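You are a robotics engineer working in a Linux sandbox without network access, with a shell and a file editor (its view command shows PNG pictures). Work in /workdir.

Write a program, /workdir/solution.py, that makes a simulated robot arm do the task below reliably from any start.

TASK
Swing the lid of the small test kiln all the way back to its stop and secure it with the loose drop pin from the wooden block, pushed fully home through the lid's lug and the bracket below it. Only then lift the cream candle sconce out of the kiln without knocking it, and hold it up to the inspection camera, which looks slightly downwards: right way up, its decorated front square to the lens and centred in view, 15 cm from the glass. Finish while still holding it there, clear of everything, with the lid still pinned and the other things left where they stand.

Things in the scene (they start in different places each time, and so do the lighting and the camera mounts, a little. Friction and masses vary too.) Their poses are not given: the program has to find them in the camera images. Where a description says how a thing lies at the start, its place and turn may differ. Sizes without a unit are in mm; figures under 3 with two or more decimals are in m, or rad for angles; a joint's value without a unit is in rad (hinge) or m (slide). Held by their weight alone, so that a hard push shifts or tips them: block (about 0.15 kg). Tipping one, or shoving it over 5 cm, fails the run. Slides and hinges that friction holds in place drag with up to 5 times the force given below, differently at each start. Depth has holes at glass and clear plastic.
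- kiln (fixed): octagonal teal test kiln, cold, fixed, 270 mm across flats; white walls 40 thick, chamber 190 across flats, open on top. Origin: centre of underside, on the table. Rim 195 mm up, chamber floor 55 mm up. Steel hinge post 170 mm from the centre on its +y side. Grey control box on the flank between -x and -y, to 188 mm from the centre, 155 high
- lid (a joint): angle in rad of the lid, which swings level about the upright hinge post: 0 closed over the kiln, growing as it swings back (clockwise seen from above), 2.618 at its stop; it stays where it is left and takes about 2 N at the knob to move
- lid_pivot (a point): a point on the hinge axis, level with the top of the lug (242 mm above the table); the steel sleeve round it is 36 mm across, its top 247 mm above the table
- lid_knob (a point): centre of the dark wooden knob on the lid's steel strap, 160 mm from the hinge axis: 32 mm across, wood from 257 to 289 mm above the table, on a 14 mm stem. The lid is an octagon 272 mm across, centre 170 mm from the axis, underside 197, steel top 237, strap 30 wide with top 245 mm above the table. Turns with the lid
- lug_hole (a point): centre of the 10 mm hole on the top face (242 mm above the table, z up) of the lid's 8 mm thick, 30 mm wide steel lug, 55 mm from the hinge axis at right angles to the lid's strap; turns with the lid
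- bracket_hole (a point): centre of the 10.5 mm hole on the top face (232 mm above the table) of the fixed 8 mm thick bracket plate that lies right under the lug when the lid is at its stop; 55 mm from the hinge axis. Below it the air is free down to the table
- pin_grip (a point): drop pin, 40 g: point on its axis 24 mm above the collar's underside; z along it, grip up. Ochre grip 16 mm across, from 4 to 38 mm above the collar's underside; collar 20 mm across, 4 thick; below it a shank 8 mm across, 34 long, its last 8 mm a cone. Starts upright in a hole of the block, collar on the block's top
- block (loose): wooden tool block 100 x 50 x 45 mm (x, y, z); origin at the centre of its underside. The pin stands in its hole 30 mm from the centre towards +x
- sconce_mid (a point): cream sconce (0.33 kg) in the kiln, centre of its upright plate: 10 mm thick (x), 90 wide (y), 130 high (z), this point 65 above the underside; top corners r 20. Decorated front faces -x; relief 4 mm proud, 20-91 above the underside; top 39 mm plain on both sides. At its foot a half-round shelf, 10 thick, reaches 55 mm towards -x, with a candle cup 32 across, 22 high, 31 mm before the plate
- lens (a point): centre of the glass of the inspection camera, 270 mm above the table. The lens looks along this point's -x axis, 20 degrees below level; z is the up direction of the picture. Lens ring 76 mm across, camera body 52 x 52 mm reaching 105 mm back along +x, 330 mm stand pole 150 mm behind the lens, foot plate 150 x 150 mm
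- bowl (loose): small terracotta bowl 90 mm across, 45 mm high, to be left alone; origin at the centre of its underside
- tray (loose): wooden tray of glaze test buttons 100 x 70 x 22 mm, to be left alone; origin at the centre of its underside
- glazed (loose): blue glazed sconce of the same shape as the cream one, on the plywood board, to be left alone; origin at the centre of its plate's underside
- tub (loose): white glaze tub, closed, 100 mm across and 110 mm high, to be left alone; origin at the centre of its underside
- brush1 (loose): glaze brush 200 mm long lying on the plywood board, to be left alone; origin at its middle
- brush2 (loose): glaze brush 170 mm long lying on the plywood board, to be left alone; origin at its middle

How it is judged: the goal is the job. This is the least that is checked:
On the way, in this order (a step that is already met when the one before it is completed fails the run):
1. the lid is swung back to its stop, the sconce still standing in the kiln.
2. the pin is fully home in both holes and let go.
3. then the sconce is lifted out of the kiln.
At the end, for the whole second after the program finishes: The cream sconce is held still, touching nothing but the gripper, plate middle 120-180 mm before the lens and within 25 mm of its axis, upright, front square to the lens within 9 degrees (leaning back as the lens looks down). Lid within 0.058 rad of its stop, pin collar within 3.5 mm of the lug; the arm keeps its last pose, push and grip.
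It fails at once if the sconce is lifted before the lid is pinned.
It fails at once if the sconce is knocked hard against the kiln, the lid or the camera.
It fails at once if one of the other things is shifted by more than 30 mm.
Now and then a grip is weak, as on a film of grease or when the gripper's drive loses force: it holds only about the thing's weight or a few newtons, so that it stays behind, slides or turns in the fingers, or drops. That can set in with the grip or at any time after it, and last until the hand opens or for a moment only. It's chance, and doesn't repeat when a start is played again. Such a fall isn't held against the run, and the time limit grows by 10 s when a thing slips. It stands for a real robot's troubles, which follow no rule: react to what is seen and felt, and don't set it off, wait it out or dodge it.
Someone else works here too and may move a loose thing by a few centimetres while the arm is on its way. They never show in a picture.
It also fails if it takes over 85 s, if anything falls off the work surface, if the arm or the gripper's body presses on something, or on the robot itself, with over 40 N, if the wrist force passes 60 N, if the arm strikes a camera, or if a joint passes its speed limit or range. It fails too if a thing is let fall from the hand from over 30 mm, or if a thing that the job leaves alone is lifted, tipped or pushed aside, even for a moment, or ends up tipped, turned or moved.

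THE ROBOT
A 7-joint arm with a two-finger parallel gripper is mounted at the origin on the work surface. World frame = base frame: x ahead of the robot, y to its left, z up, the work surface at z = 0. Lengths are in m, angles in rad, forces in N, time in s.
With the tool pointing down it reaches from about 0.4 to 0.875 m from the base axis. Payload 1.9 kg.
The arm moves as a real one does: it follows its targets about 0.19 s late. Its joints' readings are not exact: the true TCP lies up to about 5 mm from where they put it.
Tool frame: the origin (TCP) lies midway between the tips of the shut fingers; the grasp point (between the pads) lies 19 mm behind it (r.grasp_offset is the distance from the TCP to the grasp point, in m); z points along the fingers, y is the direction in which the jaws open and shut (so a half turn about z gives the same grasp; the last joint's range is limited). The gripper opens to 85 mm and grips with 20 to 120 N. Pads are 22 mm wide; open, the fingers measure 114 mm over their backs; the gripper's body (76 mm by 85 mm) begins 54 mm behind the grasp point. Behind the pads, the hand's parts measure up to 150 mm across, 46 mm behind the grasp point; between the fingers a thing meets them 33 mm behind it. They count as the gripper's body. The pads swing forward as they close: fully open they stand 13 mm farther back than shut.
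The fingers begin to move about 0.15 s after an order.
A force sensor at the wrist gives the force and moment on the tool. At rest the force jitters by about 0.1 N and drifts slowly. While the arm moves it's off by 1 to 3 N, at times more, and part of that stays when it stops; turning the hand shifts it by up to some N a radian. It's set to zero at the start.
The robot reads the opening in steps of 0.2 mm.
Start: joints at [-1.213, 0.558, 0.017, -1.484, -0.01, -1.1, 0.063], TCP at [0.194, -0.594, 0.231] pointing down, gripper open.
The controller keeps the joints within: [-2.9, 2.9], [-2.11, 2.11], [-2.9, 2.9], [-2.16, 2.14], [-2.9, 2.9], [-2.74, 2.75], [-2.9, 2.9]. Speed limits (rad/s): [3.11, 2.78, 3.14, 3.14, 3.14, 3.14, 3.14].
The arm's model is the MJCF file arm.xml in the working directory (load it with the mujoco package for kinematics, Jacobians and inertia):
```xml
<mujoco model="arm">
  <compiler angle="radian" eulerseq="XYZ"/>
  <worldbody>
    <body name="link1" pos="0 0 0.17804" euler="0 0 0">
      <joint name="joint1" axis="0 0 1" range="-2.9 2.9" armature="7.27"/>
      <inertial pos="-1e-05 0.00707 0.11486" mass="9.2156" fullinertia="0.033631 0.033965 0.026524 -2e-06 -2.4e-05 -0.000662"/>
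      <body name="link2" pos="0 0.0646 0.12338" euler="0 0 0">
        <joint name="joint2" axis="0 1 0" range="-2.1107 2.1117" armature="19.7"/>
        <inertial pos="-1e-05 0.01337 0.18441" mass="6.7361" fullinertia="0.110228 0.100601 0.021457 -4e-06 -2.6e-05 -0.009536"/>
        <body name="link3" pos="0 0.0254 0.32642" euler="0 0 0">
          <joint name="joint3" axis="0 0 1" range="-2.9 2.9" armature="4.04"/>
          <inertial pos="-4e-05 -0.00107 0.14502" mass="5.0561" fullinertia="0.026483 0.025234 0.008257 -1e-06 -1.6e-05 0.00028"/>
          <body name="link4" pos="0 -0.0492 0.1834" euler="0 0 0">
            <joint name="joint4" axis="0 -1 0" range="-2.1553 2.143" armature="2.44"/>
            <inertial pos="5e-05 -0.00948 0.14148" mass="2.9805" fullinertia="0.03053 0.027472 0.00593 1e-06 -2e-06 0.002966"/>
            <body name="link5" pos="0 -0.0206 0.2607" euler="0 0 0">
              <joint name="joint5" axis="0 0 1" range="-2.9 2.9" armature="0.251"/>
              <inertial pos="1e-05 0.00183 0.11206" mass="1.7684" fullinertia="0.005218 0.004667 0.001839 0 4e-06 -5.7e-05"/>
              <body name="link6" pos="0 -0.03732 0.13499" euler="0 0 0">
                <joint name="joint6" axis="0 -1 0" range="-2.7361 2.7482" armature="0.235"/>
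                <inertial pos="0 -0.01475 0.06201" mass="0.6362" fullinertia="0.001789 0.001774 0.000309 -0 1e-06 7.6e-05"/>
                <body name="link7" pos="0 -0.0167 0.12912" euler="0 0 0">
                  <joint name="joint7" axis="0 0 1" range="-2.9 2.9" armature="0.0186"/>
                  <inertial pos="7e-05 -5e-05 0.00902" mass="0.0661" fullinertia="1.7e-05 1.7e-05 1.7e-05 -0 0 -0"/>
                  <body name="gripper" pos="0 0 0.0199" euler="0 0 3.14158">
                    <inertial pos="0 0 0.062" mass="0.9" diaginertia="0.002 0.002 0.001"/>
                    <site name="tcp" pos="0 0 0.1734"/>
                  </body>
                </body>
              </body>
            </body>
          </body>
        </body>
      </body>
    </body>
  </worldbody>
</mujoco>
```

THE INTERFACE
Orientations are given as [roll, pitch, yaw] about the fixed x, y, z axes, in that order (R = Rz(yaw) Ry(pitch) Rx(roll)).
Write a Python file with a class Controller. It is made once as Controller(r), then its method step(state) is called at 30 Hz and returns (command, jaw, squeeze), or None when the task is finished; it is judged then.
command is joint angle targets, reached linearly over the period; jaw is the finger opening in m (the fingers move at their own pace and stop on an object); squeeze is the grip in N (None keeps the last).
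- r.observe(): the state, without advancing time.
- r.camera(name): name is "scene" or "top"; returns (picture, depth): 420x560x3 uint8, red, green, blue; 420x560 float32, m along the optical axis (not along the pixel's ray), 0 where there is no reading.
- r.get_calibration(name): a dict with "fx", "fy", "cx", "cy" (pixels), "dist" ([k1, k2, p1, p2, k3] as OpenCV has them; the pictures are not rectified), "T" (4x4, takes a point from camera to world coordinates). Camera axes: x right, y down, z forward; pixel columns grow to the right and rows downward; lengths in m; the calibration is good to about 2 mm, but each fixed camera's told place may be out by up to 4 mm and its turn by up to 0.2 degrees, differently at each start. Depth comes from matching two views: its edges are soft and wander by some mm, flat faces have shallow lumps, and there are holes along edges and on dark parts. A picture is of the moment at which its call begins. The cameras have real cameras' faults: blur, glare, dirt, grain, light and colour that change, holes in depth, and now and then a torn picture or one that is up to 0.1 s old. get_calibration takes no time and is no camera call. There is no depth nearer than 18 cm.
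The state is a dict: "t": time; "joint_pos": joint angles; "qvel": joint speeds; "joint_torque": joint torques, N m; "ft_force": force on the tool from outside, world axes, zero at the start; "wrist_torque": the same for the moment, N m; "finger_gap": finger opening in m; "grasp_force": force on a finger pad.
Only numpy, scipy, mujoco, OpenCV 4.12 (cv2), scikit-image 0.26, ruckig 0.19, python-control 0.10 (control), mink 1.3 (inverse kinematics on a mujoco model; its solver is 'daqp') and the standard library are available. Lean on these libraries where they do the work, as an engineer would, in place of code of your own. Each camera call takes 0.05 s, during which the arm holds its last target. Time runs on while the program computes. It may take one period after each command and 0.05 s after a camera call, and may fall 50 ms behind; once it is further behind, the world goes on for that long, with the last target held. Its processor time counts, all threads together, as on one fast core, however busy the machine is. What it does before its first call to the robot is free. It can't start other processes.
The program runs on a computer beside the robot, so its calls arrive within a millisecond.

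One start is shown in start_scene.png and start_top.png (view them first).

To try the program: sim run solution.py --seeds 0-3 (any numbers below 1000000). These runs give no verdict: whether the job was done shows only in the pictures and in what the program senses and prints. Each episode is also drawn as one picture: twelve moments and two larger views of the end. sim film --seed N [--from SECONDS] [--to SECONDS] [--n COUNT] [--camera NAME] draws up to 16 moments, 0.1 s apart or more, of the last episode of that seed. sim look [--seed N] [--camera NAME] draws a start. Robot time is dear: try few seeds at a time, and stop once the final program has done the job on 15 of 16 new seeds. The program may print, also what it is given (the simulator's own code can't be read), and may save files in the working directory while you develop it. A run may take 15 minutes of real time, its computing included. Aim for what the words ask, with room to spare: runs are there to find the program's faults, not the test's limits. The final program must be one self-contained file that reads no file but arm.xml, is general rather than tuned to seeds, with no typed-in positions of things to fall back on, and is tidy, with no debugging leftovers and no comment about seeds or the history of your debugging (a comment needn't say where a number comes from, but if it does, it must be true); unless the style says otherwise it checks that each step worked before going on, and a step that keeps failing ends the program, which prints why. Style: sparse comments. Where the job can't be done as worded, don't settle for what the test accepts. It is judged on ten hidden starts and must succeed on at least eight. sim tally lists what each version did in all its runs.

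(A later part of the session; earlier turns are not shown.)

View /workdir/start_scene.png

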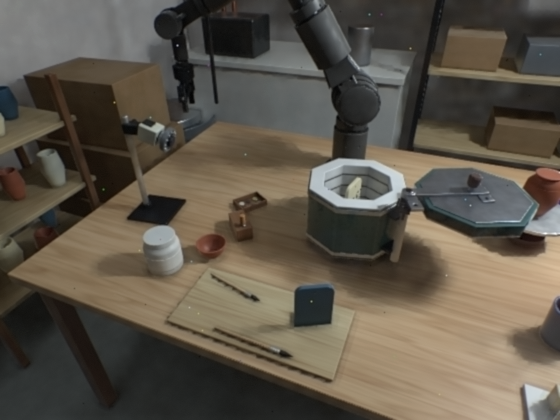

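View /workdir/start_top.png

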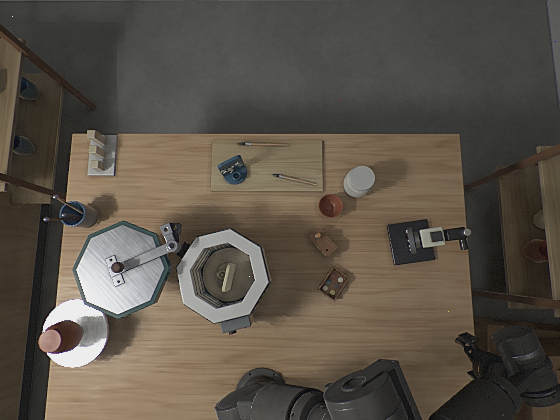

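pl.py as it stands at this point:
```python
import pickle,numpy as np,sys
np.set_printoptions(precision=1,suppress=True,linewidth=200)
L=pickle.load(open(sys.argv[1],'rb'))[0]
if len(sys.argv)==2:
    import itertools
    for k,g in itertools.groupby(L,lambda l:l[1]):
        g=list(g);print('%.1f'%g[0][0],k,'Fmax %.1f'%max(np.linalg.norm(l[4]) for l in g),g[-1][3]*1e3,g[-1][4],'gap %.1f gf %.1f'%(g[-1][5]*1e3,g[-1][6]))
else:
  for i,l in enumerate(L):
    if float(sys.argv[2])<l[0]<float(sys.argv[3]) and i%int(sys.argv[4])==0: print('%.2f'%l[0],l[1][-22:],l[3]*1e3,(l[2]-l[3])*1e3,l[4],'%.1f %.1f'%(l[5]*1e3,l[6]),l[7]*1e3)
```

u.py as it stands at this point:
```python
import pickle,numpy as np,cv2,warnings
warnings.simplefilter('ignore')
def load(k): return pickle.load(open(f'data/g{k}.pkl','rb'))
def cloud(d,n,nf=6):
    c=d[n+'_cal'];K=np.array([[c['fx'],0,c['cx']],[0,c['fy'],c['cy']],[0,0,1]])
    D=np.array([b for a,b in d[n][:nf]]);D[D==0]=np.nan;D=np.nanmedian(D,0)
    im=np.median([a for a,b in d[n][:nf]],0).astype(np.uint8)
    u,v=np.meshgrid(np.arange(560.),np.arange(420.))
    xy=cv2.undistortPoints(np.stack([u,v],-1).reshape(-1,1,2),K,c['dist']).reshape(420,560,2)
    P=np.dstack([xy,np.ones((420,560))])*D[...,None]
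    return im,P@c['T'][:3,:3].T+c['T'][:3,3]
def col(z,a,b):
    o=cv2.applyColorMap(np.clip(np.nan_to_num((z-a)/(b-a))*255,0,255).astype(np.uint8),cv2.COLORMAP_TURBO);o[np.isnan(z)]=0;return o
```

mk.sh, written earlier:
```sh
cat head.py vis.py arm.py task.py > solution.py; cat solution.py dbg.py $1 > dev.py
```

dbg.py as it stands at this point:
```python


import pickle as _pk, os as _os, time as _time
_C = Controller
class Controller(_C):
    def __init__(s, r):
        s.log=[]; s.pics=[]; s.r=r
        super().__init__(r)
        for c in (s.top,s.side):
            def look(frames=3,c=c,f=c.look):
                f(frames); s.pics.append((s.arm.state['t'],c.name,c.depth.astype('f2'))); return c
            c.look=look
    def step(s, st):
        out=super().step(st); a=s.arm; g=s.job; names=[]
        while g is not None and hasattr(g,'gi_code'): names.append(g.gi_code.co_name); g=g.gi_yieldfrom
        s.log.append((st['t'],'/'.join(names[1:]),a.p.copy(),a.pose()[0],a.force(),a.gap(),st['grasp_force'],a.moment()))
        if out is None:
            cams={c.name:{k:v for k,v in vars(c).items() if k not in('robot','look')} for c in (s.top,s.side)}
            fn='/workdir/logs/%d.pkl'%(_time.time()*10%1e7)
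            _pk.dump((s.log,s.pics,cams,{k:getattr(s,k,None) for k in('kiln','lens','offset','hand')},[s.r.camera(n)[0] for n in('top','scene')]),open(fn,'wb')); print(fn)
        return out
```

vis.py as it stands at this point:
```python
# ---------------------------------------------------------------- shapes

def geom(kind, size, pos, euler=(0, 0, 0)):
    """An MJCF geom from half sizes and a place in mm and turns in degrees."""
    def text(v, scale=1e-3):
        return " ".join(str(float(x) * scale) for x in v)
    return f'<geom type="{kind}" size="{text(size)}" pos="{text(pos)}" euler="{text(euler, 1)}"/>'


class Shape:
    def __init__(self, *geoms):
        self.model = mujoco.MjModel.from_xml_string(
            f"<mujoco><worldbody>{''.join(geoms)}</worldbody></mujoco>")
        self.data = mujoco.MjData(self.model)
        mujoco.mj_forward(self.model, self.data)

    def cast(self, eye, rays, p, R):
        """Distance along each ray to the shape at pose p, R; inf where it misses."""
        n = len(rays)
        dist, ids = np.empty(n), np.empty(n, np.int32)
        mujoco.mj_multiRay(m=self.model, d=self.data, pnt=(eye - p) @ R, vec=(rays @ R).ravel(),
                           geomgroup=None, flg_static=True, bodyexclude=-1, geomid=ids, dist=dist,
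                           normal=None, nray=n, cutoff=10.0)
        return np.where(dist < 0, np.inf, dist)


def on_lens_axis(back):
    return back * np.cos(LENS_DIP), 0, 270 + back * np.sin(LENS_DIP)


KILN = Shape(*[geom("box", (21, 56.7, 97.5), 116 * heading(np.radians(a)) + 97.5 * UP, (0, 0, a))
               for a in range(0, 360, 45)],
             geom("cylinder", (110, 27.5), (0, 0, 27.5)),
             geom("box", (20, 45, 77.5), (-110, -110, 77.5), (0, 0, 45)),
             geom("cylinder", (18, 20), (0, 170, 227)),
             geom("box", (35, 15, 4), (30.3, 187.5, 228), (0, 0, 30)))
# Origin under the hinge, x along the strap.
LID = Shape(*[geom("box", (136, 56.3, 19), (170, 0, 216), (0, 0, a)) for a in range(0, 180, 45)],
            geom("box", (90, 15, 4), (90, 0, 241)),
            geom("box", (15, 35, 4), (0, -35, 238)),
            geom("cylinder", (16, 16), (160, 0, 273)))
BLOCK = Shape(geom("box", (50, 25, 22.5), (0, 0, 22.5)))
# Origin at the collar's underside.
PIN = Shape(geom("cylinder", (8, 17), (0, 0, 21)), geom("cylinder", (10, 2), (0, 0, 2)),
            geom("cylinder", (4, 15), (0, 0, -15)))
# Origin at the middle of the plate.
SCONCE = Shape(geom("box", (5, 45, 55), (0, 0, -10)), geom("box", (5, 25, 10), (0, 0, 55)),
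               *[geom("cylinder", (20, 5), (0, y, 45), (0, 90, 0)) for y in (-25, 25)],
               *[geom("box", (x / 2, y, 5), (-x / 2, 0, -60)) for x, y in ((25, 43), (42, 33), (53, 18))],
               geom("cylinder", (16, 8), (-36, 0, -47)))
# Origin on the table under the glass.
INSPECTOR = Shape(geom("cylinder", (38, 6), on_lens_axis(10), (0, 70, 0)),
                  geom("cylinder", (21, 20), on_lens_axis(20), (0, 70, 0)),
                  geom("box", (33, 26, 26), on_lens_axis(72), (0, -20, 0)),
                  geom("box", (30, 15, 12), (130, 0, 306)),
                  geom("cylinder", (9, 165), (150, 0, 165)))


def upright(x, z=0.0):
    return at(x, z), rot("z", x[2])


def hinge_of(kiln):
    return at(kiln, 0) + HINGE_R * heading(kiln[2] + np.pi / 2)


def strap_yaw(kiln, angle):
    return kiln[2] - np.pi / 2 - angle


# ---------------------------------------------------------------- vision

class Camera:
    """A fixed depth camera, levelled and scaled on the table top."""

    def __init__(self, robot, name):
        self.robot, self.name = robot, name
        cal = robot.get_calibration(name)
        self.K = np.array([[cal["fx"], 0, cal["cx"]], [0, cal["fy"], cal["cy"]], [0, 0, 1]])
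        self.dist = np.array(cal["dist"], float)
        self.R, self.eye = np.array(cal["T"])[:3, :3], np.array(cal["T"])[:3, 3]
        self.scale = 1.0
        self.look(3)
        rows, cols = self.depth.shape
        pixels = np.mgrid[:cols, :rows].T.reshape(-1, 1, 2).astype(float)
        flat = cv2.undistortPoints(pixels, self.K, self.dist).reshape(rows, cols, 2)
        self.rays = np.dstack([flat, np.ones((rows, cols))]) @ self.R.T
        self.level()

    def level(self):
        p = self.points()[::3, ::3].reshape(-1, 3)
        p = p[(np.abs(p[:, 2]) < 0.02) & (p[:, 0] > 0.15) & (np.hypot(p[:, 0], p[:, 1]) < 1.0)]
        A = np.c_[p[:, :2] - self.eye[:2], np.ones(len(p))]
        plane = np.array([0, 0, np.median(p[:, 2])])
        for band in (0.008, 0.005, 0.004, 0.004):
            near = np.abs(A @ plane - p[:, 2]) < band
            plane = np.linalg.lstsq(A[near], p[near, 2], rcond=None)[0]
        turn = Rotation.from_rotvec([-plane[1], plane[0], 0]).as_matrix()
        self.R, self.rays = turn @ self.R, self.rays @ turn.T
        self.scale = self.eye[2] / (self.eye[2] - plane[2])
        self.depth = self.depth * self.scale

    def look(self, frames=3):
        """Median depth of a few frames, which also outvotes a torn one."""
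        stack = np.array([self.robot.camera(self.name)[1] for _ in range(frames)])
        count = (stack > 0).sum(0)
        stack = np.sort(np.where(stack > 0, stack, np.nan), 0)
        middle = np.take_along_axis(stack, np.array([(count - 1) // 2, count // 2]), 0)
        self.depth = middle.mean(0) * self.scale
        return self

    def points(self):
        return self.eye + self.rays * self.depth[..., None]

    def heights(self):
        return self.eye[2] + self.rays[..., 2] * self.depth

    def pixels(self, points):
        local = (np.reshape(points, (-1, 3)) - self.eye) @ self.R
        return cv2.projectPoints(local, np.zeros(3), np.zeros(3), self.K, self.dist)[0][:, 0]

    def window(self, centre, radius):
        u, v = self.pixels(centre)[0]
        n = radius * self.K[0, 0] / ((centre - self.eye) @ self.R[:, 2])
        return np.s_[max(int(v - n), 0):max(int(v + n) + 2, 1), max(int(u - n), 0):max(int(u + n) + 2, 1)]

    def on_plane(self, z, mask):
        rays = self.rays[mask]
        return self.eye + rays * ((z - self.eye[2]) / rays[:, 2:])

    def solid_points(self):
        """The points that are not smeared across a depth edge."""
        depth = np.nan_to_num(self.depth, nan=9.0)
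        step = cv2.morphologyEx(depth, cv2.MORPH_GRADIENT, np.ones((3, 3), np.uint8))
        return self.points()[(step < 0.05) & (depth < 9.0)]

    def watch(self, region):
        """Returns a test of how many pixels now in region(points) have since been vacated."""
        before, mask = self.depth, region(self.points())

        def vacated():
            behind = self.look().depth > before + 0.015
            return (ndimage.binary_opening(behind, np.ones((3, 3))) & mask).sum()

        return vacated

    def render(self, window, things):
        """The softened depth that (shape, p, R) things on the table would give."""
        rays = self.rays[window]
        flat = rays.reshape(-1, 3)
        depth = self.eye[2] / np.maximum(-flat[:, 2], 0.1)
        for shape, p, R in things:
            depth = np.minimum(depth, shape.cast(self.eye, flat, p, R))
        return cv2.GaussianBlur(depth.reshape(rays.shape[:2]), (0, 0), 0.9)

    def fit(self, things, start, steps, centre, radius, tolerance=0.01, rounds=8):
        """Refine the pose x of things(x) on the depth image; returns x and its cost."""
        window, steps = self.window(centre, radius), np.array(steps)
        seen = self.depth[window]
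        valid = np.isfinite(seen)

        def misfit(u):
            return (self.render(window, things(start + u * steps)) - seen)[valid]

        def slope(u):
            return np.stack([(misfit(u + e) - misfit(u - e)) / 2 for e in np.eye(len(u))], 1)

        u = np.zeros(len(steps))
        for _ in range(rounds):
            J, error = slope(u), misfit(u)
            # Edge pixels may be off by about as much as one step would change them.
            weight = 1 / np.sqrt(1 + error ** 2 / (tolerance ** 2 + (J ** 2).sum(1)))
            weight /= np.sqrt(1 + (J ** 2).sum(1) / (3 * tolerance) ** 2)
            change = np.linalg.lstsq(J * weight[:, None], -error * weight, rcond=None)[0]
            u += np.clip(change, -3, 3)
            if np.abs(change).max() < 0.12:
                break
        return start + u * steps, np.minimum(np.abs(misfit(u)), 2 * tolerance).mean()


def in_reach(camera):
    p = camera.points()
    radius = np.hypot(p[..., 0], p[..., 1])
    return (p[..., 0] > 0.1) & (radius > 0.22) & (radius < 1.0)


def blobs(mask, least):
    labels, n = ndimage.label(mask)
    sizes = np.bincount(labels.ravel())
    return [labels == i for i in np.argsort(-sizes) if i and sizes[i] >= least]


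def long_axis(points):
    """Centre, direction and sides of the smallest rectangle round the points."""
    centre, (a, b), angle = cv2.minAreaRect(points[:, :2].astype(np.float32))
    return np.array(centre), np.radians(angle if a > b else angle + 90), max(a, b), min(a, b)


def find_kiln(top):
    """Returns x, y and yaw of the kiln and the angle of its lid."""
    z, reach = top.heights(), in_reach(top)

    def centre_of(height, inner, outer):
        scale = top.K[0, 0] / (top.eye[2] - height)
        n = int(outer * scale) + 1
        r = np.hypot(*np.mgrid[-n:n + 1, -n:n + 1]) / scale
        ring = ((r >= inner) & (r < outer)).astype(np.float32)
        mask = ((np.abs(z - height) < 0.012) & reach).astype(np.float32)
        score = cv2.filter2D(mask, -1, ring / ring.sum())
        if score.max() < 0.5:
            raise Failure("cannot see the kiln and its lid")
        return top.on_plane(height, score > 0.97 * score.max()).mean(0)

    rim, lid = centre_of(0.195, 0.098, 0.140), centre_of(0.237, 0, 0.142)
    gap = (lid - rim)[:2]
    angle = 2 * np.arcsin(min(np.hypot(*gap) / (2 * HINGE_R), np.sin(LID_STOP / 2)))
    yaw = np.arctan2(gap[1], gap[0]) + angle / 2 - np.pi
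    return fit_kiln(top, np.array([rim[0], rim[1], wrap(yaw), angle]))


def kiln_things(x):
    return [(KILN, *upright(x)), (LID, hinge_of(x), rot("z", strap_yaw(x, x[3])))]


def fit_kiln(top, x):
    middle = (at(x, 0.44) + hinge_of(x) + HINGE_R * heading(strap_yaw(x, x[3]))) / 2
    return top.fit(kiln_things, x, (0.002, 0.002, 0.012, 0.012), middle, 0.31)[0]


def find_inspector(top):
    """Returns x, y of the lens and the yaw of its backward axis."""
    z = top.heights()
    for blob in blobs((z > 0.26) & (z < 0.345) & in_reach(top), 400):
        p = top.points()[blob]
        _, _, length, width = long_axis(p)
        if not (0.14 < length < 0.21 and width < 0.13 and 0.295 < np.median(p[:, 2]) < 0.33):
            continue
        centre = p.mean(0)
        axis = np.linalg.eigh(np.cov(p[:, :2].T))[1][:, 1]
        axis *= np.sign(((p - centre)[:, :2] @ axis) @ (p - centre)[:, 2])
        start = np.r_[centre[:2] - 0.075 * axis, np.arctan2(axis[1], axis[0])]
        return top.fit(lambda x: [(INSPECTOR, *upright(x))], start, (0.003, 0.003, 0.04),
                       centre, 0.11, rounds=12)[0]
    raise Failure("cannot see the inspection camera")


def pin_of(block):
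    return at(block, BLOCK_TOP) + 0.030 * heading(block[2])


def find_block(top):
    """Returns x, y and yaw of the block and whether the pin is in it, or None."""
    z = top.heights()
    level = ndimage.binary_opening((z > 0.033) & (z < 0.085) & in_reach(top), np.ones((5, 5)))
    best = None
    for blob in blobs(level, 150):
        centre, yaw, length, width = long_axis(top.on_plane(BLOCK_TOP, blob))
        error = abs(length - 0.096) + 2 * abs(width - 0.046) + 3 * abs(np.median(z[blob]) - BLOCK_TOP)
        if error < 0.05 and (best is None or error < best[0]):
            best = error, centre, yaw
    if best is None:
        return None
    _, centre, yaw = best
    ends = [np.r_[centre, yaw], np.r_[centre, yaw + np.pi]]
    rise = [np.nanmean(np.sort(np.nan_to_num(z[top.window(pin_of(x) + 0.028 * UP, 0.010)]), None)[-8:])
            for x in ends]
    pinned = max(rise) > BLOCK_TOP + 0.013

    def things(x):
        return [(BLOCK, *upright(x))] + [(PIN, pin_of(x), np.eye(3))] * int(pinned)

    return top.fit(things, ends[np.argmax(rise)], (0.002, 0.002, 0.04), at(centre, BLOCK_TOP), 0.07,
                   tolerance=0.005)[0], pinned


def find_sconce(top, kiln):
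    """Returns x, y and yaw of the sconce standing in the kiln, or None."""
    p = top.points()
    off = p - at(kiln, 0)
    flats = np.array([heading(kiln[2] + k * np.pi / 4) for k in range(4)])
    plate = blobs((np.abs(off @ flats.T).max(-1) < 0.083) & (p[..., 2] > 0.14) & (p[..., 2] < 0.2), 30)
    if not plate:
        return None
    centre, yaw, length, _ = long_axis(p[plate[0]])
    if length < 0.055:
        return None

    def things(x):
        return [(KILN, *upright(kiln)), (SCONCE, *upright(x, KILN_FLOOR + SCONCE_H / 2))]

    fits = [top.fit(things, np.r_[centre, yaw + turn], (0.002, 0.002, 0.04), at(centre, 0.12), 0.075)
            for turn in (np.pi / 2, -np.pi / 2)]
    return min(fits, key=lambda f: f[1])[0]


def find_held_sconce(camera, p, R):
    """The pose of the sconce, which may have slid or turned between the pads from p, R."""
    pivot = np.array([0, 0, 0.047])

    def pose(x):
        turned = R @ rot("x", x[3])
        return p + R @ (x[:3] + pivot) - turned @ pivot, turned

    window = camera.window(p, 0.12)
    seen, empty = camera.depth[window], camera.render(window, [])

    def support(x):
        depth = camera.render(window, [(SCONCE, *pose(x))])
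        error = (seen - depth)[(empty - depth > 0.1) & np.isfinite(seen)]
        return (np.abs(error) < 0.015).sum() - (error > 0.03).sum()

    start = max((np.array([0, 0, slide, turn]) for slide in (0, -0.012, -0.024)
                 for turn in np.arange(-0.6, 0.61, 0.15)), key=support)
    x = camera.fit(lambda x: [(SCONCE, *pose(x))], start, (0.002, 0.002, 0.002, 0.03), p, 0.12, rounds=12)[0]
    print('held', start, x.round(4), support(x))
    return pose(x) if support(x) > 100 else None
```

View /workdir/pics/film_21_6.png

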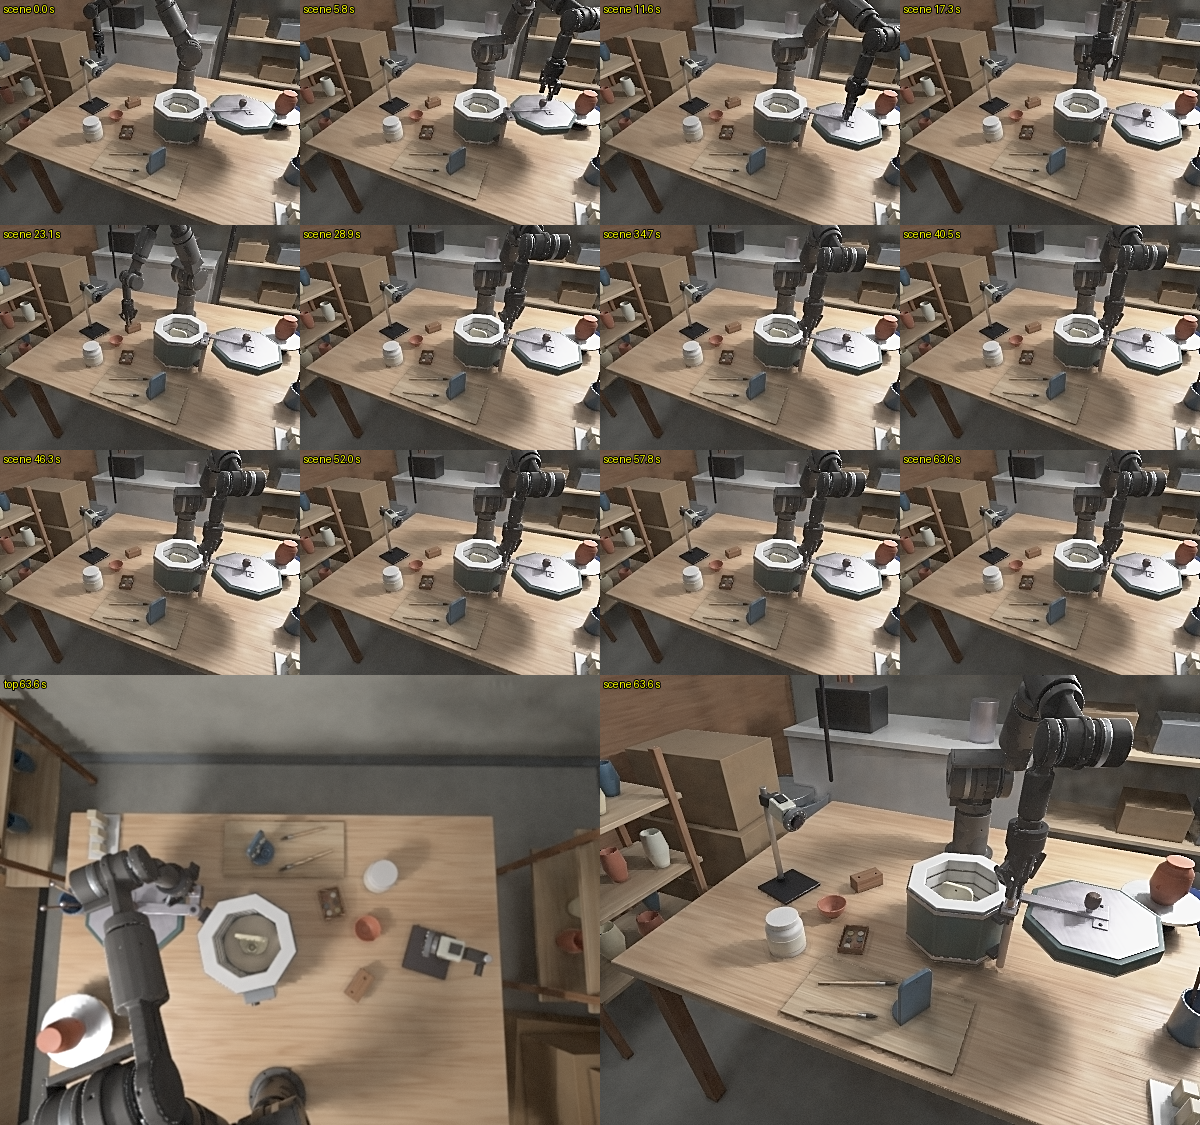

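```bash
cd /workdir; sed -i "s|'/workdir/logs/%d.pkl'%(_time.time()\*10%1e7)|'/workdir/logs/%d.pkl'%(_time.time()*1000%1e9)|" dbg.py; cat > gf.py <<'E'
import pickle,numpy as np,sys,cv2
rows=[]
for f in sys.argv[1:]:
    L=pickle.load(open(f,'rb'))[0];im=np.full((130,1500,3),255,'u1')
    t=np.array([l[0] for l in L]);x=(t-18)*22
    for v,c in (([l[6]*1.8 for l in L],(0,0,255)),([np.clip((l[5]-.006)*1e4,0,125) for l in L],(255,0,0)),([l[3][2]*300 for l in L],(0,160,0)),([l[4][2]*3+30 for l in L],(0,0,0))):
        cv2.polylines(im,[np.c_[x,125-np.array(v)].astype('i4')],False,c)
    cv2.putText(im,f[5:],(0,12),0,.4,(0,0,0));rows.append(im)
cv2.imwrite('a.png',np.vstack(rows))
E
python gf.py logs/*; python pl.py logs/2145559.pkl 23 26 2;python pl.py logs/2145426.pkl 23.8 26.5 2
```

View /workdir/a.png

```text
23.05 in_lid/fetch_pin/close [ 389.7 -283.    56.4] [ 0.3  0.4 -0.1] [-0.1 -0.1 -0.1] 19.3 0.0 [13.4  3.5 -2. ]
23.12 in_lid/fetch_pin/close [ 389.8 -282.9   56.4] [ 0.2  0.4 -0.1] [-0.5 -1.6  7.9] 14.5 39.9 [-347.9  122.     0.9]
23.18 in_lid/fetch_pin/close [ 389.8 -282.9   56.4] [ 0.2  0.4 -0.1] [-0.4 -1.8  7. ] 14.5 39.8 [-346.6   70.    11.4]
23.25 /fetch_pin/move/follow [ 389.8 -282.9   56.4] [0.2 0.3 0.2] [-0.4 -1.9  7.1] 14.5 39.8 [-356.2   85.9    5.6]
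23.32 /fetch_pin/move/follow [ 389.8 -282.9   56.4] [0.2 0.3 1.7] [ 0.1 -0.4  1.8] 14.5 39.4 [-57.4 -40.  -12.6]
23.38 /fetch_pin/move/follow [ 389.8 -282.8   56.4] [0.2 0.3 3.4] [ 0.1 -0.4 -0.5] 15.8 4.0 [-24.8 -47.1  -3.1]
23.45 /fetch_pin/move/follow [ 389.8 -282.9   56.4] [0.2 0.3 5. ] [ 0.  -0.3 -0.2] 15.9 1.2 [-26.2 -41.5  -1.3]
23.52 /fetch_pin/move/follow [ 389.8 -282.8   56.4] [0.2 0.3 6.7] [ 0.  -0.3 -0.2] 15.9 1.2 [-15.2 -36.6  -1.6]
23.58 /fetch_pin/move/follow [ 389.  -282.3   56.7] [ 1.1 -0.2  8.1] [ 0.4 -0.4  0.1] 16.1 0.8 [-62.5 -84.6   9.5]
23.65 /fetch_pin/move/follow [ 388.2 -281.8   58. ] [ 1.8 -0.7  8.4] [ 0.8 -0.5  0.1] 16.1 1.0 [-45.9 -96.   -1.2]
23.72 /fetch_pin/move/follow [ 387.9 -281.6   60.2] [ 2.2 -0.9  7.7] [-0.1 -0.6 -0.3] 16.1 0.8 [-47.1 -81.7   6. ]
23.78 /fetch_pin/move/follow [ 387.6 -281.5   62.5] [ 2.4 -1.1  5.8] [ 0.2 -0.3 -0.1] 15.9 1.0 [-52.6 -82.6   4. ]
23.85 /fetch_pin/move/follow [ 387.4 -281.3   64.6] [ 2.6 -1.2  3.8] [ 0.2 -0.2 -0. ] 15.9 1.1 [-28.2 -82.9  17. ]
23.92 /fetch_pin/move/follow [ 387.2 -281.2   66.1] [ 2.8 -1.3  3.3] [ 0.4 -0.3 -0.3] 15.9 1.2 [-44.6 -90.9   9.2]
23.98 /fetch_pin/move/follow [ 387.1 -281.1   66.9] [ 3.  -1.4  6. ] [ 0.8 -0.4 -0.5] 15.9 1.2 [-46.6 -92.   17.8]
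24.05 /fetch_pin/move/follow [ 386.7 -280.9   67.4] [ 3.3 -1.7 10.6] [ 0.3 -0.1 -0.9] 15.9 1.2 [-13.9 -44.   -2. ]
24.12 /fetch_pin/move/follow [ 387.1 -281.1   69. ] [ 2.9 -1.4 14.4] [ 0.4 -0.5 -1. ] 15.9 1.1 [ 0.9 -9.7 12. ]
24.18 /fetch_pin/move/follow [ 387.7 -281.5   72.2] [ 2.3 -1.  16.5] [ 0.1 -0.4 -0.9] 13.8 40.5 [  7.2 -17.5  16.5]
24.25 /fetch_pin/move/follow [ 388.3 -281.9   76.8] [ 1.7 -0.7 17.2] [ 0.2 -0.4 -1. ] 13.8 40.5 [  9.  -14.1   5.2]
24.32 /fetch_pin/move/follow [ 388.8 -282.2   82.2] [ 1.3 -0.4 17.1] [-0.2  0.3 -0.1] 13.8 40.5 [68.4 57.2 13.5]
24.38 /fetch_pin/move/follow [ 389.2 -282.4   87.9] [ 0.8 -0.1 16. ] [ 0.2 -0.1 -0. ] 13.8 40.5 [45.2 53.  10.9]
24.45 /fetch_pin/move/follow [ 389.5 -282.6   93.4] [ 0.5  0.1 12.6] [-1.   0.1 -1. ] 13.8 40.5 [57.  61.4  1.6]
24.52 /fetch_pin/move/follow [ 389.8 -282.8   98.5] [0.2 0.3 7.8] [ 0.  -0.3 -0.5] 13.8 40.6 [9.9 1.5 9.6]
24.58 /fetch_pin/move/follow [ 390.1 -283.   102.6] [-0.1  0.5  4. ] [ 0.5 -0.1  0.3] 13.8 40.6 [12.2 -0.4  8.8]
24.65 /fetch_pin/move/follow [ 390.3 -283.1  105.1] [-0.2  0.5  3.7] [ 0.   0.2 -0.1] 13.8 40.6 [  9.7 -13.6   9. ]
24.72 /fetch_pin/move/follow [ 390.1 -282.9  106.1] [-0.   0.4  8.3] [-0.2 -0.3 -0.4] 13.8 40.6 [-15.1  -4.3   1.4]
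24.78 /fetch_pin/move/follow [ 389.9 -282.3  106.8] [ 0.2 -0.2 16.6] [-0.6 -0.4 -0.8] 13.8 40.6 [ 7.9  1.1 -4. ]
24.85 /fetch_pin/move/follow [ 389.6 -281.8  109.1] [ 0.5 -0.7 27.1] [-0.2  0.1 -1.5] 13.8 40.6 [ 12.6 -11.1   0.2]
24.92 /fetch_pin/move/follow [ 389.3 -281.6  114.2] [ 0.8 -0.9 37.5] [ 1.2 -0.5 -1. ] 13.8 40.6 [17.9 -8.6 12.9]
24.98 /fetch_pin/move/follow [ 389.3 -281.6  122.8] [ 0.7 -0.9 45.4] [ 0.6 -0.6 -1.6] 13.8 40.6 [ 14.2 -11.6  11.7]
25.05 /fetch_pin/move/follow [ 389.5 -281.7  134.7] [ 0.6 -0.8 50.2] [ 0.2  0.1 -1.6] 13.8 40.6 [  8.7 -13.5   4.7]
25.12 /fetch_pin/move/follow [ 389.7 -281.9  149.1] [ 0.3 -0.7 52.5] [ 1.4  0.9 -0.2] 13.8 40.6 [ 13.6 -14.8   2.8]
25.18 /fetch_pin/move/follow [ 390.  -282.1  164.9] [-0.  -0.5 53.4] [0.4 1.2 0.2] 13.8 40.6 [ -5.1 -10.2   8. ]
25.25 /fetch_pin/move/follow [ 390.3 -282.2  181.4] [-0.3 -0.3 53.6] [ 0.2 -0.4 -0.3] 13.8 40.6 [14.1 -1.1  8.2]
25.32 /fetch_pin/move/follow [ 390.4 -282.3  198. ] [-0.3 -0.3 53.6] [ 0.4 -0.5  1.2] 13.8 40.6 [15.5 -9.1  6. ]
25.38 /fetch_pin/move/follow [ 390.4 -282.3  214.7] [-0.4 -0.3 53.6] [ 0.6 -0.6 -0.3] 13.8 40.6 [14.9 -6.7  5.9]
25.45 /fetch_pin/move/follow [ 390.4 -282.3  231.3] [-0.4 -0.3 53.7] [0.2 0.6 0.7] 13.8 40.6 [23.1 -9.5  2.9]
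25.52 /fetch_pin/move/follow [ 390.4 -282.3  248. ] [-0.3 -0.3 53.7] [ 1.5 -1.  -1.6] 13.8 40.6 [ 23.3 -19.2  -0.8]
25.58 /fetch_pin/move/follow [ 390.4 -282.3  264.6] [-0.3 -0.3 53.5] [-0.9 -1.5 -1.3] 13.8 40.6 [10.6 -8.   1.7]
25.65 /fetch_pin/move/follow [ 390.3 -282.2  281.3] [-0.3 -0.3 51.9] [-0.4 -0.5 -1.6] 13.8 40.6 [ 16.9 -12.4   9.8]
25.72 /fetch_pin/move/follow [ 390.3 -282.2  297.9] [-0.3 -0.3 47.2] [-0.5 -0.8 -1.2] 13.8 40.6 [26.8 -6.3 12.1]
25.78 /fetch_pin/move/follow [ 390.4 -282.2  314. ] [-0.3 -0.3 39.4] [0.3 0.6 0.5] 13.8 40.6 [26.8 -6.5 10.3]
25.85 /fetch_pin/move/follow [ 390.5 -282.3  328.6] [-0.4 -0.2 29.6] [ 1.3 -0.6  0. ] 13.8 40.6 [14.8 -5.4  8.8]
25.92 /fetch_pin/move/follow [ 390.5 -282.3  340.7] [-0.5 -0.2 19.1] [ 0.8 -0.7  0.1] 13.8 40.6 [15.6  1.3 -0.9]
25.98 /fetch_pin/move/follow [ 390.5 -282.3  349.7] [-0.5 -0.2 10.3] [ 0.3 -0.6  0.5] 13.8 40.6 [20.7  4.6 13.6]
23.82 in_lid/fetch_pin/close [ 629.7 -268.2   56.4] [-0.1  0.1 -0.1] [-0.3 -0.2  5.1] 14.5 39.6 [-65.3  36.4  -3.8]
23.89 /fetch_pin/move/follow [ 629.7 -268.2   56.4] [-0.1  0.1 -0. ] [-0.  -0.1  5.6] 14.5 39.6 [ 4.3 -9.6  5.8]
23.96 /fetch_pin/move/follow [ 629.7 -268.2   56.4] [-0.1  0.1  0.9] [-0.  -0.   5.5] 14.5 39.6 [ 31.6 -46.4   2.3]
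24.02 /fetch_pin/move/follow [ 629.7 -268.2   56.4] [-0.1  0.1  2.5] [-0.1 -0.1  5.6] 14.5 39.6 [ 28.8 -40.6   1.6]
24.09 /fetch_pin/move/follow [ 629.7 -268.2   56.4] [-0.1  0.1  4.2] [-0.1 -0.1  5.5] 14.5 39.6 [ 15.7 -28.7   4.3]
24.16 /fetch_pin/move/follow [ 629.7 -268.2   56.4] [-0.1  0.1  5.9] [-0.1  0.   5.5] 14.5 39.6 [ 16.1 -26.1  -0.8]
24.23 /fetch_pin/move/follow [ 629.7 -268.2   56.4] [-0.1  0.1  7.5] [-0.  -0.1  5.6] 14.5 39.6 [ 19.3 -24.1  -7.3]
24.29 /fetch_pin/move/follow [ 629.6 -268.2   56.4] [-0.1  0.1  9.2] [ 1.2 -0.3  5.4] 14.5 39.6 [ -13.3 -247.7   -1.5]
24.36 /fetch_pin/move/follow [ 628.8 -267.9   56.6] [ 0.8 -0.2 10.6] [ 0.3 -0.6 -0.5] 14.5 39.0 [-53.8 -72.1   4.9]
24.43 /fetch_pin/move/follow [ 627.8 -267.5   57.9] [ 1.8 -0.6 10.3] [ 0.3 -0.5 -1. ] 14.5 39.0 [-28.7 -67.    1.6]
24.49 /fetch_pin/move/follow [ 627.4 -267.4   60.2] [ 2.2 -0.7  8.1] [-0.1 -0.1 -0.7] 14.5 39.0 [ -5.2 -76.2   6.2]
24.56 /fetch_pin/move/follow [ 627.3 -267.3   62.9] [ 2.2 -0.8  5.7] [-0.1 -0.2 -0.4] 14.5 39.0 [-14.9 -79.3  -7.9]
24.62 /fetch_pin/move/follow [ 627.3 -267.3   64.9] [ 2.3 -0.8  5.9] [-0.4 -0.1 -0.3] 14.5 39.0 [  4.6 -40.2   1.1]
24.69 /fetch_pin/move/follow [ 627.3 -267.3   66.1] [ 2.3 -0.8  9.3] [ 0.1 -0.4 -0.4] 14.5 39.0 [-11.3 -92.4  -0.9]
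24.76 /fetch_pin/move/follow [ 626.8 -267.1   67. ] [ 2.8 -1.  13.7] [ 0.2 -0.1 -0.5] 14.5 39.0 [ -1.3 -94.4   4.7]
24.82 /fetch_pin/move/follow [ 626.2 -266.9   69. ] [ 3.4 -1.2 17. ] [-0.5  0.3 -1.1] 14.5 39.0 [  1.6 -47.6  -5. ]
24.89 /fetch_pin/move/follow [ 627.  -267.2   73.3] [ 2.6 -0.9 18.1] [-0.4 -0.5 -0.9] 15.4 14.4 [ -0.2 -10.5  -2.2]
24.96 /fetch_pin/move/follow [ 628.  -267.6   78.7] [ 1.6 -0.5 18. ] [-0.   0.1 -0.5] 15.8 3.2 [  3.7 -16.2   8.9]
25.02 /fetch_pin/move/follow [ 628.6 -267.8   84.6] [ 0.9 -0.3 17.2] [-0.8 -0.8 -1.2] 14.3 41.2 [-50.3  83.4   4.4]
25.09 /fetch_pin/move/follow [ 629.  -268.    90.4] [ 0.5 -0.1 14.9] [-0.1 -0.3 -1.2] 14.3 41.2 [ 1.6 -0.1  3.4]
25.16 /fetch_pin/move/follow [ 629.4 -268.1   95.8] [ 0.2 -0.  10.4] [-0.6 -0.2 -0.7] 14.3 41.2 [ 5.5 -7.3 -3.1]
25.23 /fetch_pin/move/follow [ 629.6 -268.2  100.6] [-0.1  0.1  5.7] [ 0.3 -0.1 -0.2] 14.3 41.2 [-3.7 -3.8  1.2]
25.29 /fetch_pin/move/follow [ 629.9 -268.3  104. ] [-0.3  0.2  3.4] [ 0.3 -0.  -0. ] 14.3 41.2 [-8.1  2.2 -5.1]
25.36 /fetch_pin/move/follow [ 629.9 -268.3  105.6] [-0.3  0.2  5.5] [ 0.3  0.  -0.2] 14.3 41.2 [-1.8 -7.3 -4.1]
25.43 /fetch_pin/move/follow [ 629.6 -268.2  106.3] [ 0.   0.1 12.2] [ 0.2 -0.3 -0.5] 14.3 41.2 [ 3.2 -1.1  2.9]
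25.49 /fetch_pin/move/follow [ 629.1 -268.   107.6] [ 0.5 -0.1 21.8] [ 0.2 -0.4 -1.1] 14.3 41.2 [-9.  -7.4  4.7]
25.56 /fetch_pin/move/follow [ 628.7 -267.9  111. ] [ 0.9 -0.2 32.6] [-0.1 -0.7 -1.6] 14.3 41.2 [0.3 6.1 0.2]
25.62 /fetch_pin/move/follow [ 628.6 -267.8  117.9] [ 1.  -0.3 42. ] [ 0.3 -0.6 -1.1] 14.3 41.2 [-6.4 -8.3 -3.1]
25.69 /fetch_pin/move/follow [ 628.8 -267.9  128.5] [ 0.8 -0.2 48.1] [ 1.   0.  -1.3] 14.3 41.2 [  4.  -14.4  -6.5]
25.76 /fetch_pin/move/follow [ 629.1 -268.   142.1] [ 0.5 -0.1 51.2] [-0.9 -0.1 -1. ] 14.3 41.2 [ 4.2 -8.8 -2.3]
25.82 /fetch_pin/move/follow [ 629.4 -268.1  157.6] [ 0.1  0.  52.4] [-0.6  0.1 -1.7] 14.3 41.2 [ -1.6 -13.5  -1.1]
25.89 /fetch_pin/move/follow [ 629.7 -268.2  173.9] [-0.1  0.1 52.7] [ 0.3  0.5 -1.2] 14.3 41.2 [ -2.6 -14.1  -5.3]
25.96 /fetch_pin/move/follow [ 629.8 -268.2  190.5] [-0.2  0.1 52.8] [-0.8 -0.1 -0.9] 14.3 41.2 [  5.4 -10.2  -6.6]
26.02 /fetch_pin/move/follow [ 629.8 -268.3  207.1] [-0.2  0.2 52.8] [ 0.7  0.8 -2.4] 14.3 41.2 [-10.8  -5.6  -5.2]
26.09 /fetch_pin/move/follow [ 629.8 -268.3  223.8] [-0.2  0.2 52.8] [ 0.4 -1.1 -0.7] 14.3 41.2 [-10.7  -5.1   2.1]
26.16 /fetch_pin/move/follow [ 629.8 -268.2  240.5] [-0.2  0.2 52.8] [ 0.3 -1.6 -0.4] 14.3 41.2 [ 3.7 -5.1 -3.6]
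26.23 /fetch_pin/move/follow [ 629.7 -268.3  257.1] [-0.2  0.2 52.8] [-0.5 -0.9 -1.8] 14.3 41.2 [ 6.2 -9.2 -1.7]
26.29 /fetch_pin/move/follow [ 629.7 -268.2  273.8] [-0.1  0.1 52.1] [-1.4 -1.1 -0.7] 14.3 41.2 [ 1.1 -7.8 -6.2]
26.36 /fetch_pin/move/follow [ 629.7 -268.2  290.5] [-0.1  0.1 49.1] [-0.1  0.4  0.3] 14.3 41.2 [-1.8  0.7  0.7]
26.43 /fetch_pin/move/follow [ 629.7 -268.2  307. ] [-0.1  0.1 42.7] [-0.8  0.5  0.2] 14.3 41.2 [  4.4 -13.4  -2.2]
26.49 /fetch_pin/move/follow [ 629.8 -268.3  322.5] [-0.2  0.2 33.8] [ 0.5 -0.3 -0.6] 14.3 41.2 [ 5.1 -3.1 -0.8]
```

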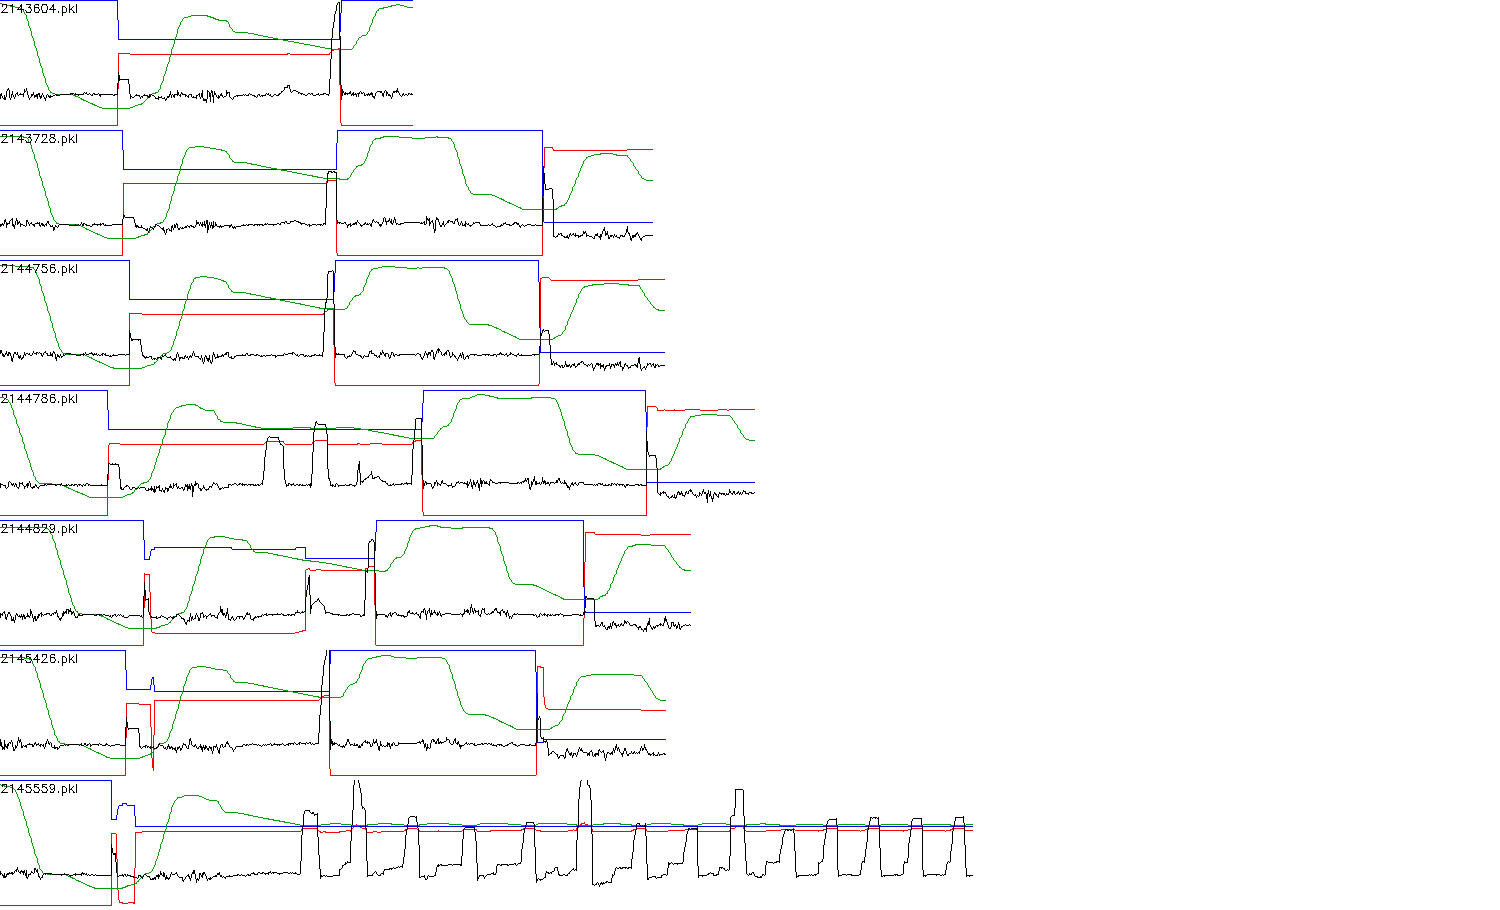

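```bash
cd /workdir; cat > th.py <<'E'
import pickle,glob,sys
exec(open('solution.py').read())
from u import col
np.set_printoptions(precision=3,suppress=True,linewidth=200)
def cams(C):
    o={}
    for n,v in C.items():
        c=Camera.__new__(Camera);vars(c).update(v);o[n]=c
    return o
if __name__=='__main__':
  rows=[]
  for f in sorted(glob.glob('logs/*')):
    L,P,C,X,im=pickle.load(open(f,'rb'))
    pr=[l for l in L if l[1].endswith('press') and np.hypot(*l[4][:2])>2.5 and l[4][2]<4 and l[3][2]>.262]
    if pr: print(f,'lever',np.median([np.hypot(*l[7][:2])/np.hypot(*l[4][:2])-(l[3][2]-.240) for l in pr]),len(pr))
    if X['hand'] is None or L[-1][0]<45 or L[-1][0]>60: continue
    c=cams(C);s=Controller.__new__(Controller);s.lens=X['lens'];p,R=s.show_pose();r=[]
    for n,i in(('scene',1),('top',0)):
        u,v=c[n].pixels(p)[0].astype(int);w=np.s_[v-35:v+35,u-35:u+35];d0=(p-c[n].eye)@c[n].R[:,2]
        r+=[im[i][w][...,::-1]]
        if n=='scene': r+=[col(c[n].depth[w],d0-.08,d0+.3),col(c[n].render(w,[(SCONCE,p,R)]),d0-.08,d0+.3)]
    rows.append(np.vstack(r))
  cv2.imwrite('a.png',cv2.resize(np.hstack(rows),None,fx=4,fy=4,interpolation=0))
E
python th.py
```

View /workdir/a.png

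```text
logs/2143604.pkl lever 0.1958703991160536 19
logs/2143728.pkl lever 0.18862436782209466 17
logs/2144756.pkl lever 0.2008371119037871 10
logs/2144786.pkl lever 0.2012185245712222 29
logs/2144829.pkl lever 0.18204327634293657 20
logs/2145559.pkl lever 0.1929144164777186 27
```

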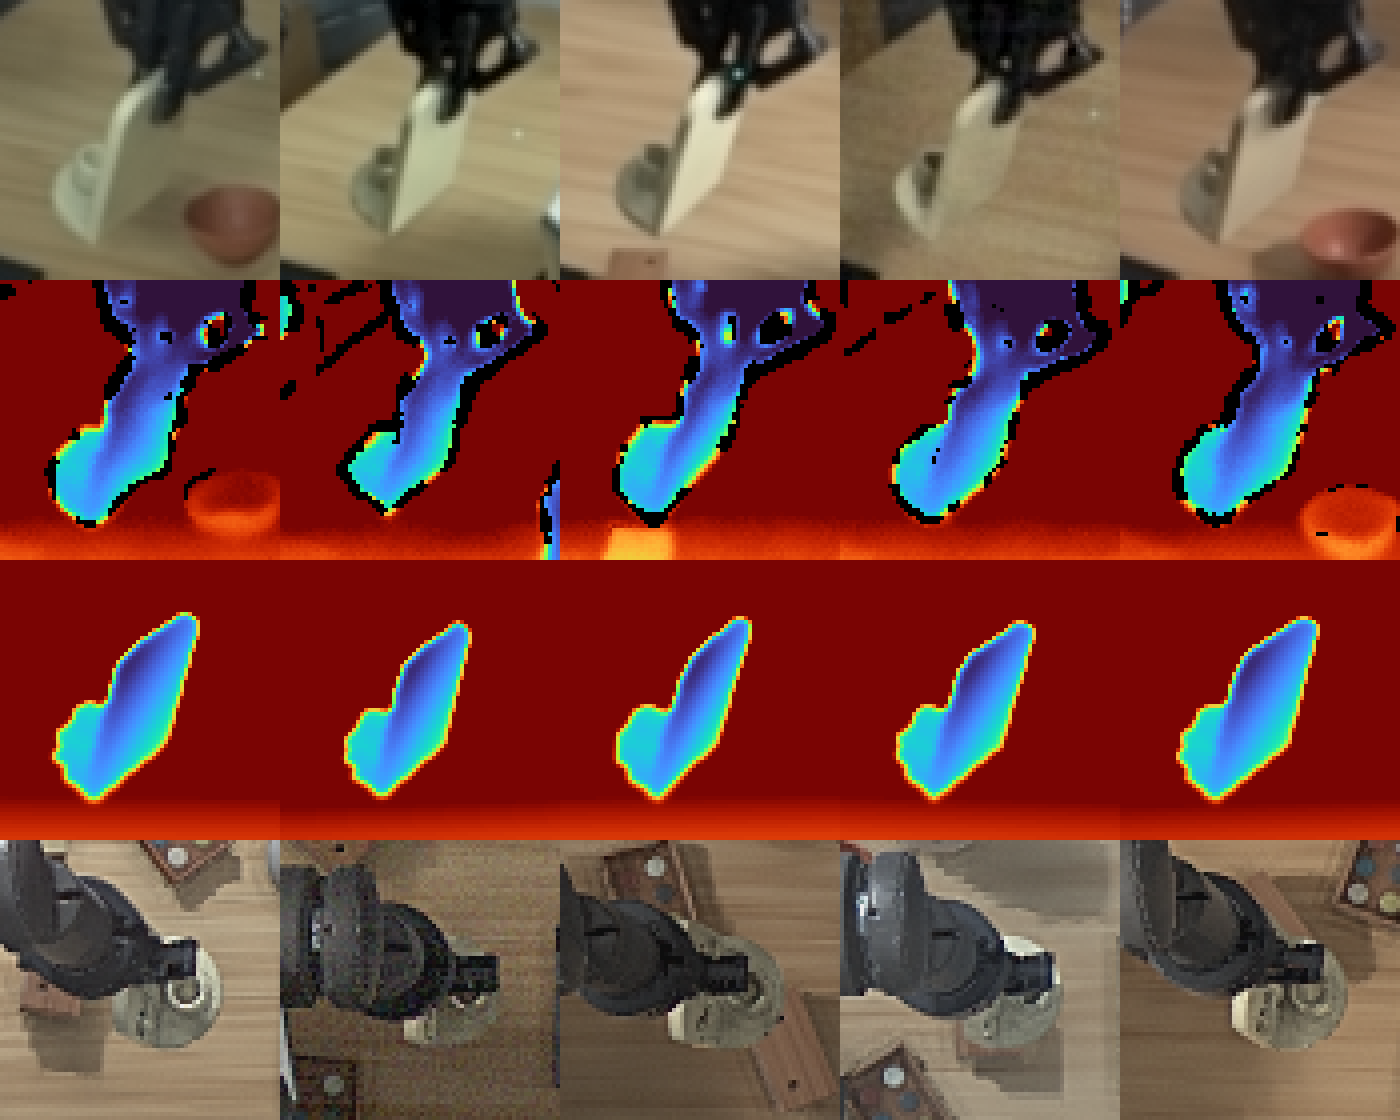

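```bash
cd /workdir; python - <<'E'
s=open('vis.py').read()
s=s.replace('''for x, y in ((25, 43), (42, 33), (53, 18))],''','''
                 for x, y in ((20, 45), (32, 40), (42, 33), (50, 23), (55, 10))],''').replace("-60)) \n","-60))\n")
s=s.replace('''# Origin on the table under''','''# In the tool frame, generously sized, with the fingers shut.
HAND = Shape(geom("box", (17, 24, 30), (0, 0, -24)), geom("box", (24, 70, 40), (0, 0, -78)),
             geom("cylinder", (50, 120), (0, 0, -188)))
# Origin on the table under''')
s=s.replace("tolerance=0.01, rounds=8):","tolerance=0.01, rounds=8, skip=False):").replace("valid = np.isfinite(seen)\n","valid = np.isfinite(seen) & ~np.array(skip)\n")
i=s.index("def find_held_sconce")
s=s[:i]+'''def find_held_sconce(camera, p, R, tool):
    """The pose of the sconce, which may have slid or turned between the pads from p, R; or None."""
    pivot = tool[0] - 0.017 * tool[1][:, 2]

    def pose(x):
        turn = Rotation.from_rotvec(x[3] * R[:, 0]).as_matrix()
        return pivot + turn @ (p - pivot) + R @ x[:3], turn @ R

    window = camera.window(p, 0.12)
    seen, empty = camera.depth[window], camera.render(window, [])
    hidden = empty - camera.render(window, [(HAND, *tool)]) > 0.02

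    def support(x):
        depth = camera.render(window, [(SCONCE, *pose(x))])
        error = (seen - depth)[(empty - depth > 0.1) & np.isfinite(seen) & ~hidden]
        return (np.abs(error) < 0.015).sum() - (error > 0.03).sum()

    start = max((np.array([0, 0, slide, turn]) for slide in (0, -0.012, -0.024)
                 for turn in np.linspace(-0.6, 0.6, 9)), key=support)
    x = camera.fit(lambda x: [(SCONCE, *pose(x))], start, (0.002, 0.002, 0.002, 0.03), p, 0.12,
                   rounds=12, skip=hidden)[0]
    print('held', start.round(3), x.round(4), support(x))
    return pose(x) if support(x) > 100 else None


'''
open('vis.py','w').write(s)
E
sh mk.sh; cat > th2.py <<'E'
from th import *
for f in sorted(glob.glob('logs/*')):
    L,P,C,X,im=pickle.load(open(f,'rb'))
    if X['hand'] is None or L[-1][0]<45 or L[-1][0]>60: continue
    c=cams(C);s=Controller.__new__(Controller);s.lens=X['lens'];s.hand=X['hand'];p,R=s.show_pose();tool=s.hand_for(p,R)
    find_held_sconce(c['scene'],p,R,tool)
    t=Rotation.from_rotvec(.3*R[:,0]).as_matrix();pv=tool[0]-.017*tool[1][:,2]
    find_held_sconce(c['scene'],pv+t@(p-pv)+.01*R[:,2],t@R,tool);print()
E
python th2.py
```

```text
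held [0. 0. 0. 0.] [ 0.002 -0.007 -0.001  0.008] 426
held [ 0.     0.    -0.012 -0.45 ] [ 0.002 -0.012 -0.007 -0.296] 423

held [0. 0. 0. 0.] [ 0.003  0.005  0.002 -0.026] 267
held [ 0.     0.    -0.012 -0.3  ] [ 0.003 -0.001 -0.008 -0.317] 275

held [0. 0. 0. 0.] [-0.003  0.005 -0.005  0.001] 261
held [ 0.     0.    -0.012 -0.45 ] [-0.003 -0.004 -0.015 -0.28 ] 262

held [0. 0. 0. 0.] [ 0.002 -0.007  0.001  0.011] 420
held [ 0.     0.    -0.012 -0.45 ] [ 0.002 -0.013 -0.004 -0.295] 407

held [0. 0. 0. 0.] [ 0.005 -0.005  0.004  0.005] 426
held [ 0.     0.    -0.012 -0.45 ] [ 0.005 -0.007 -0.003 -0.332] 427
```

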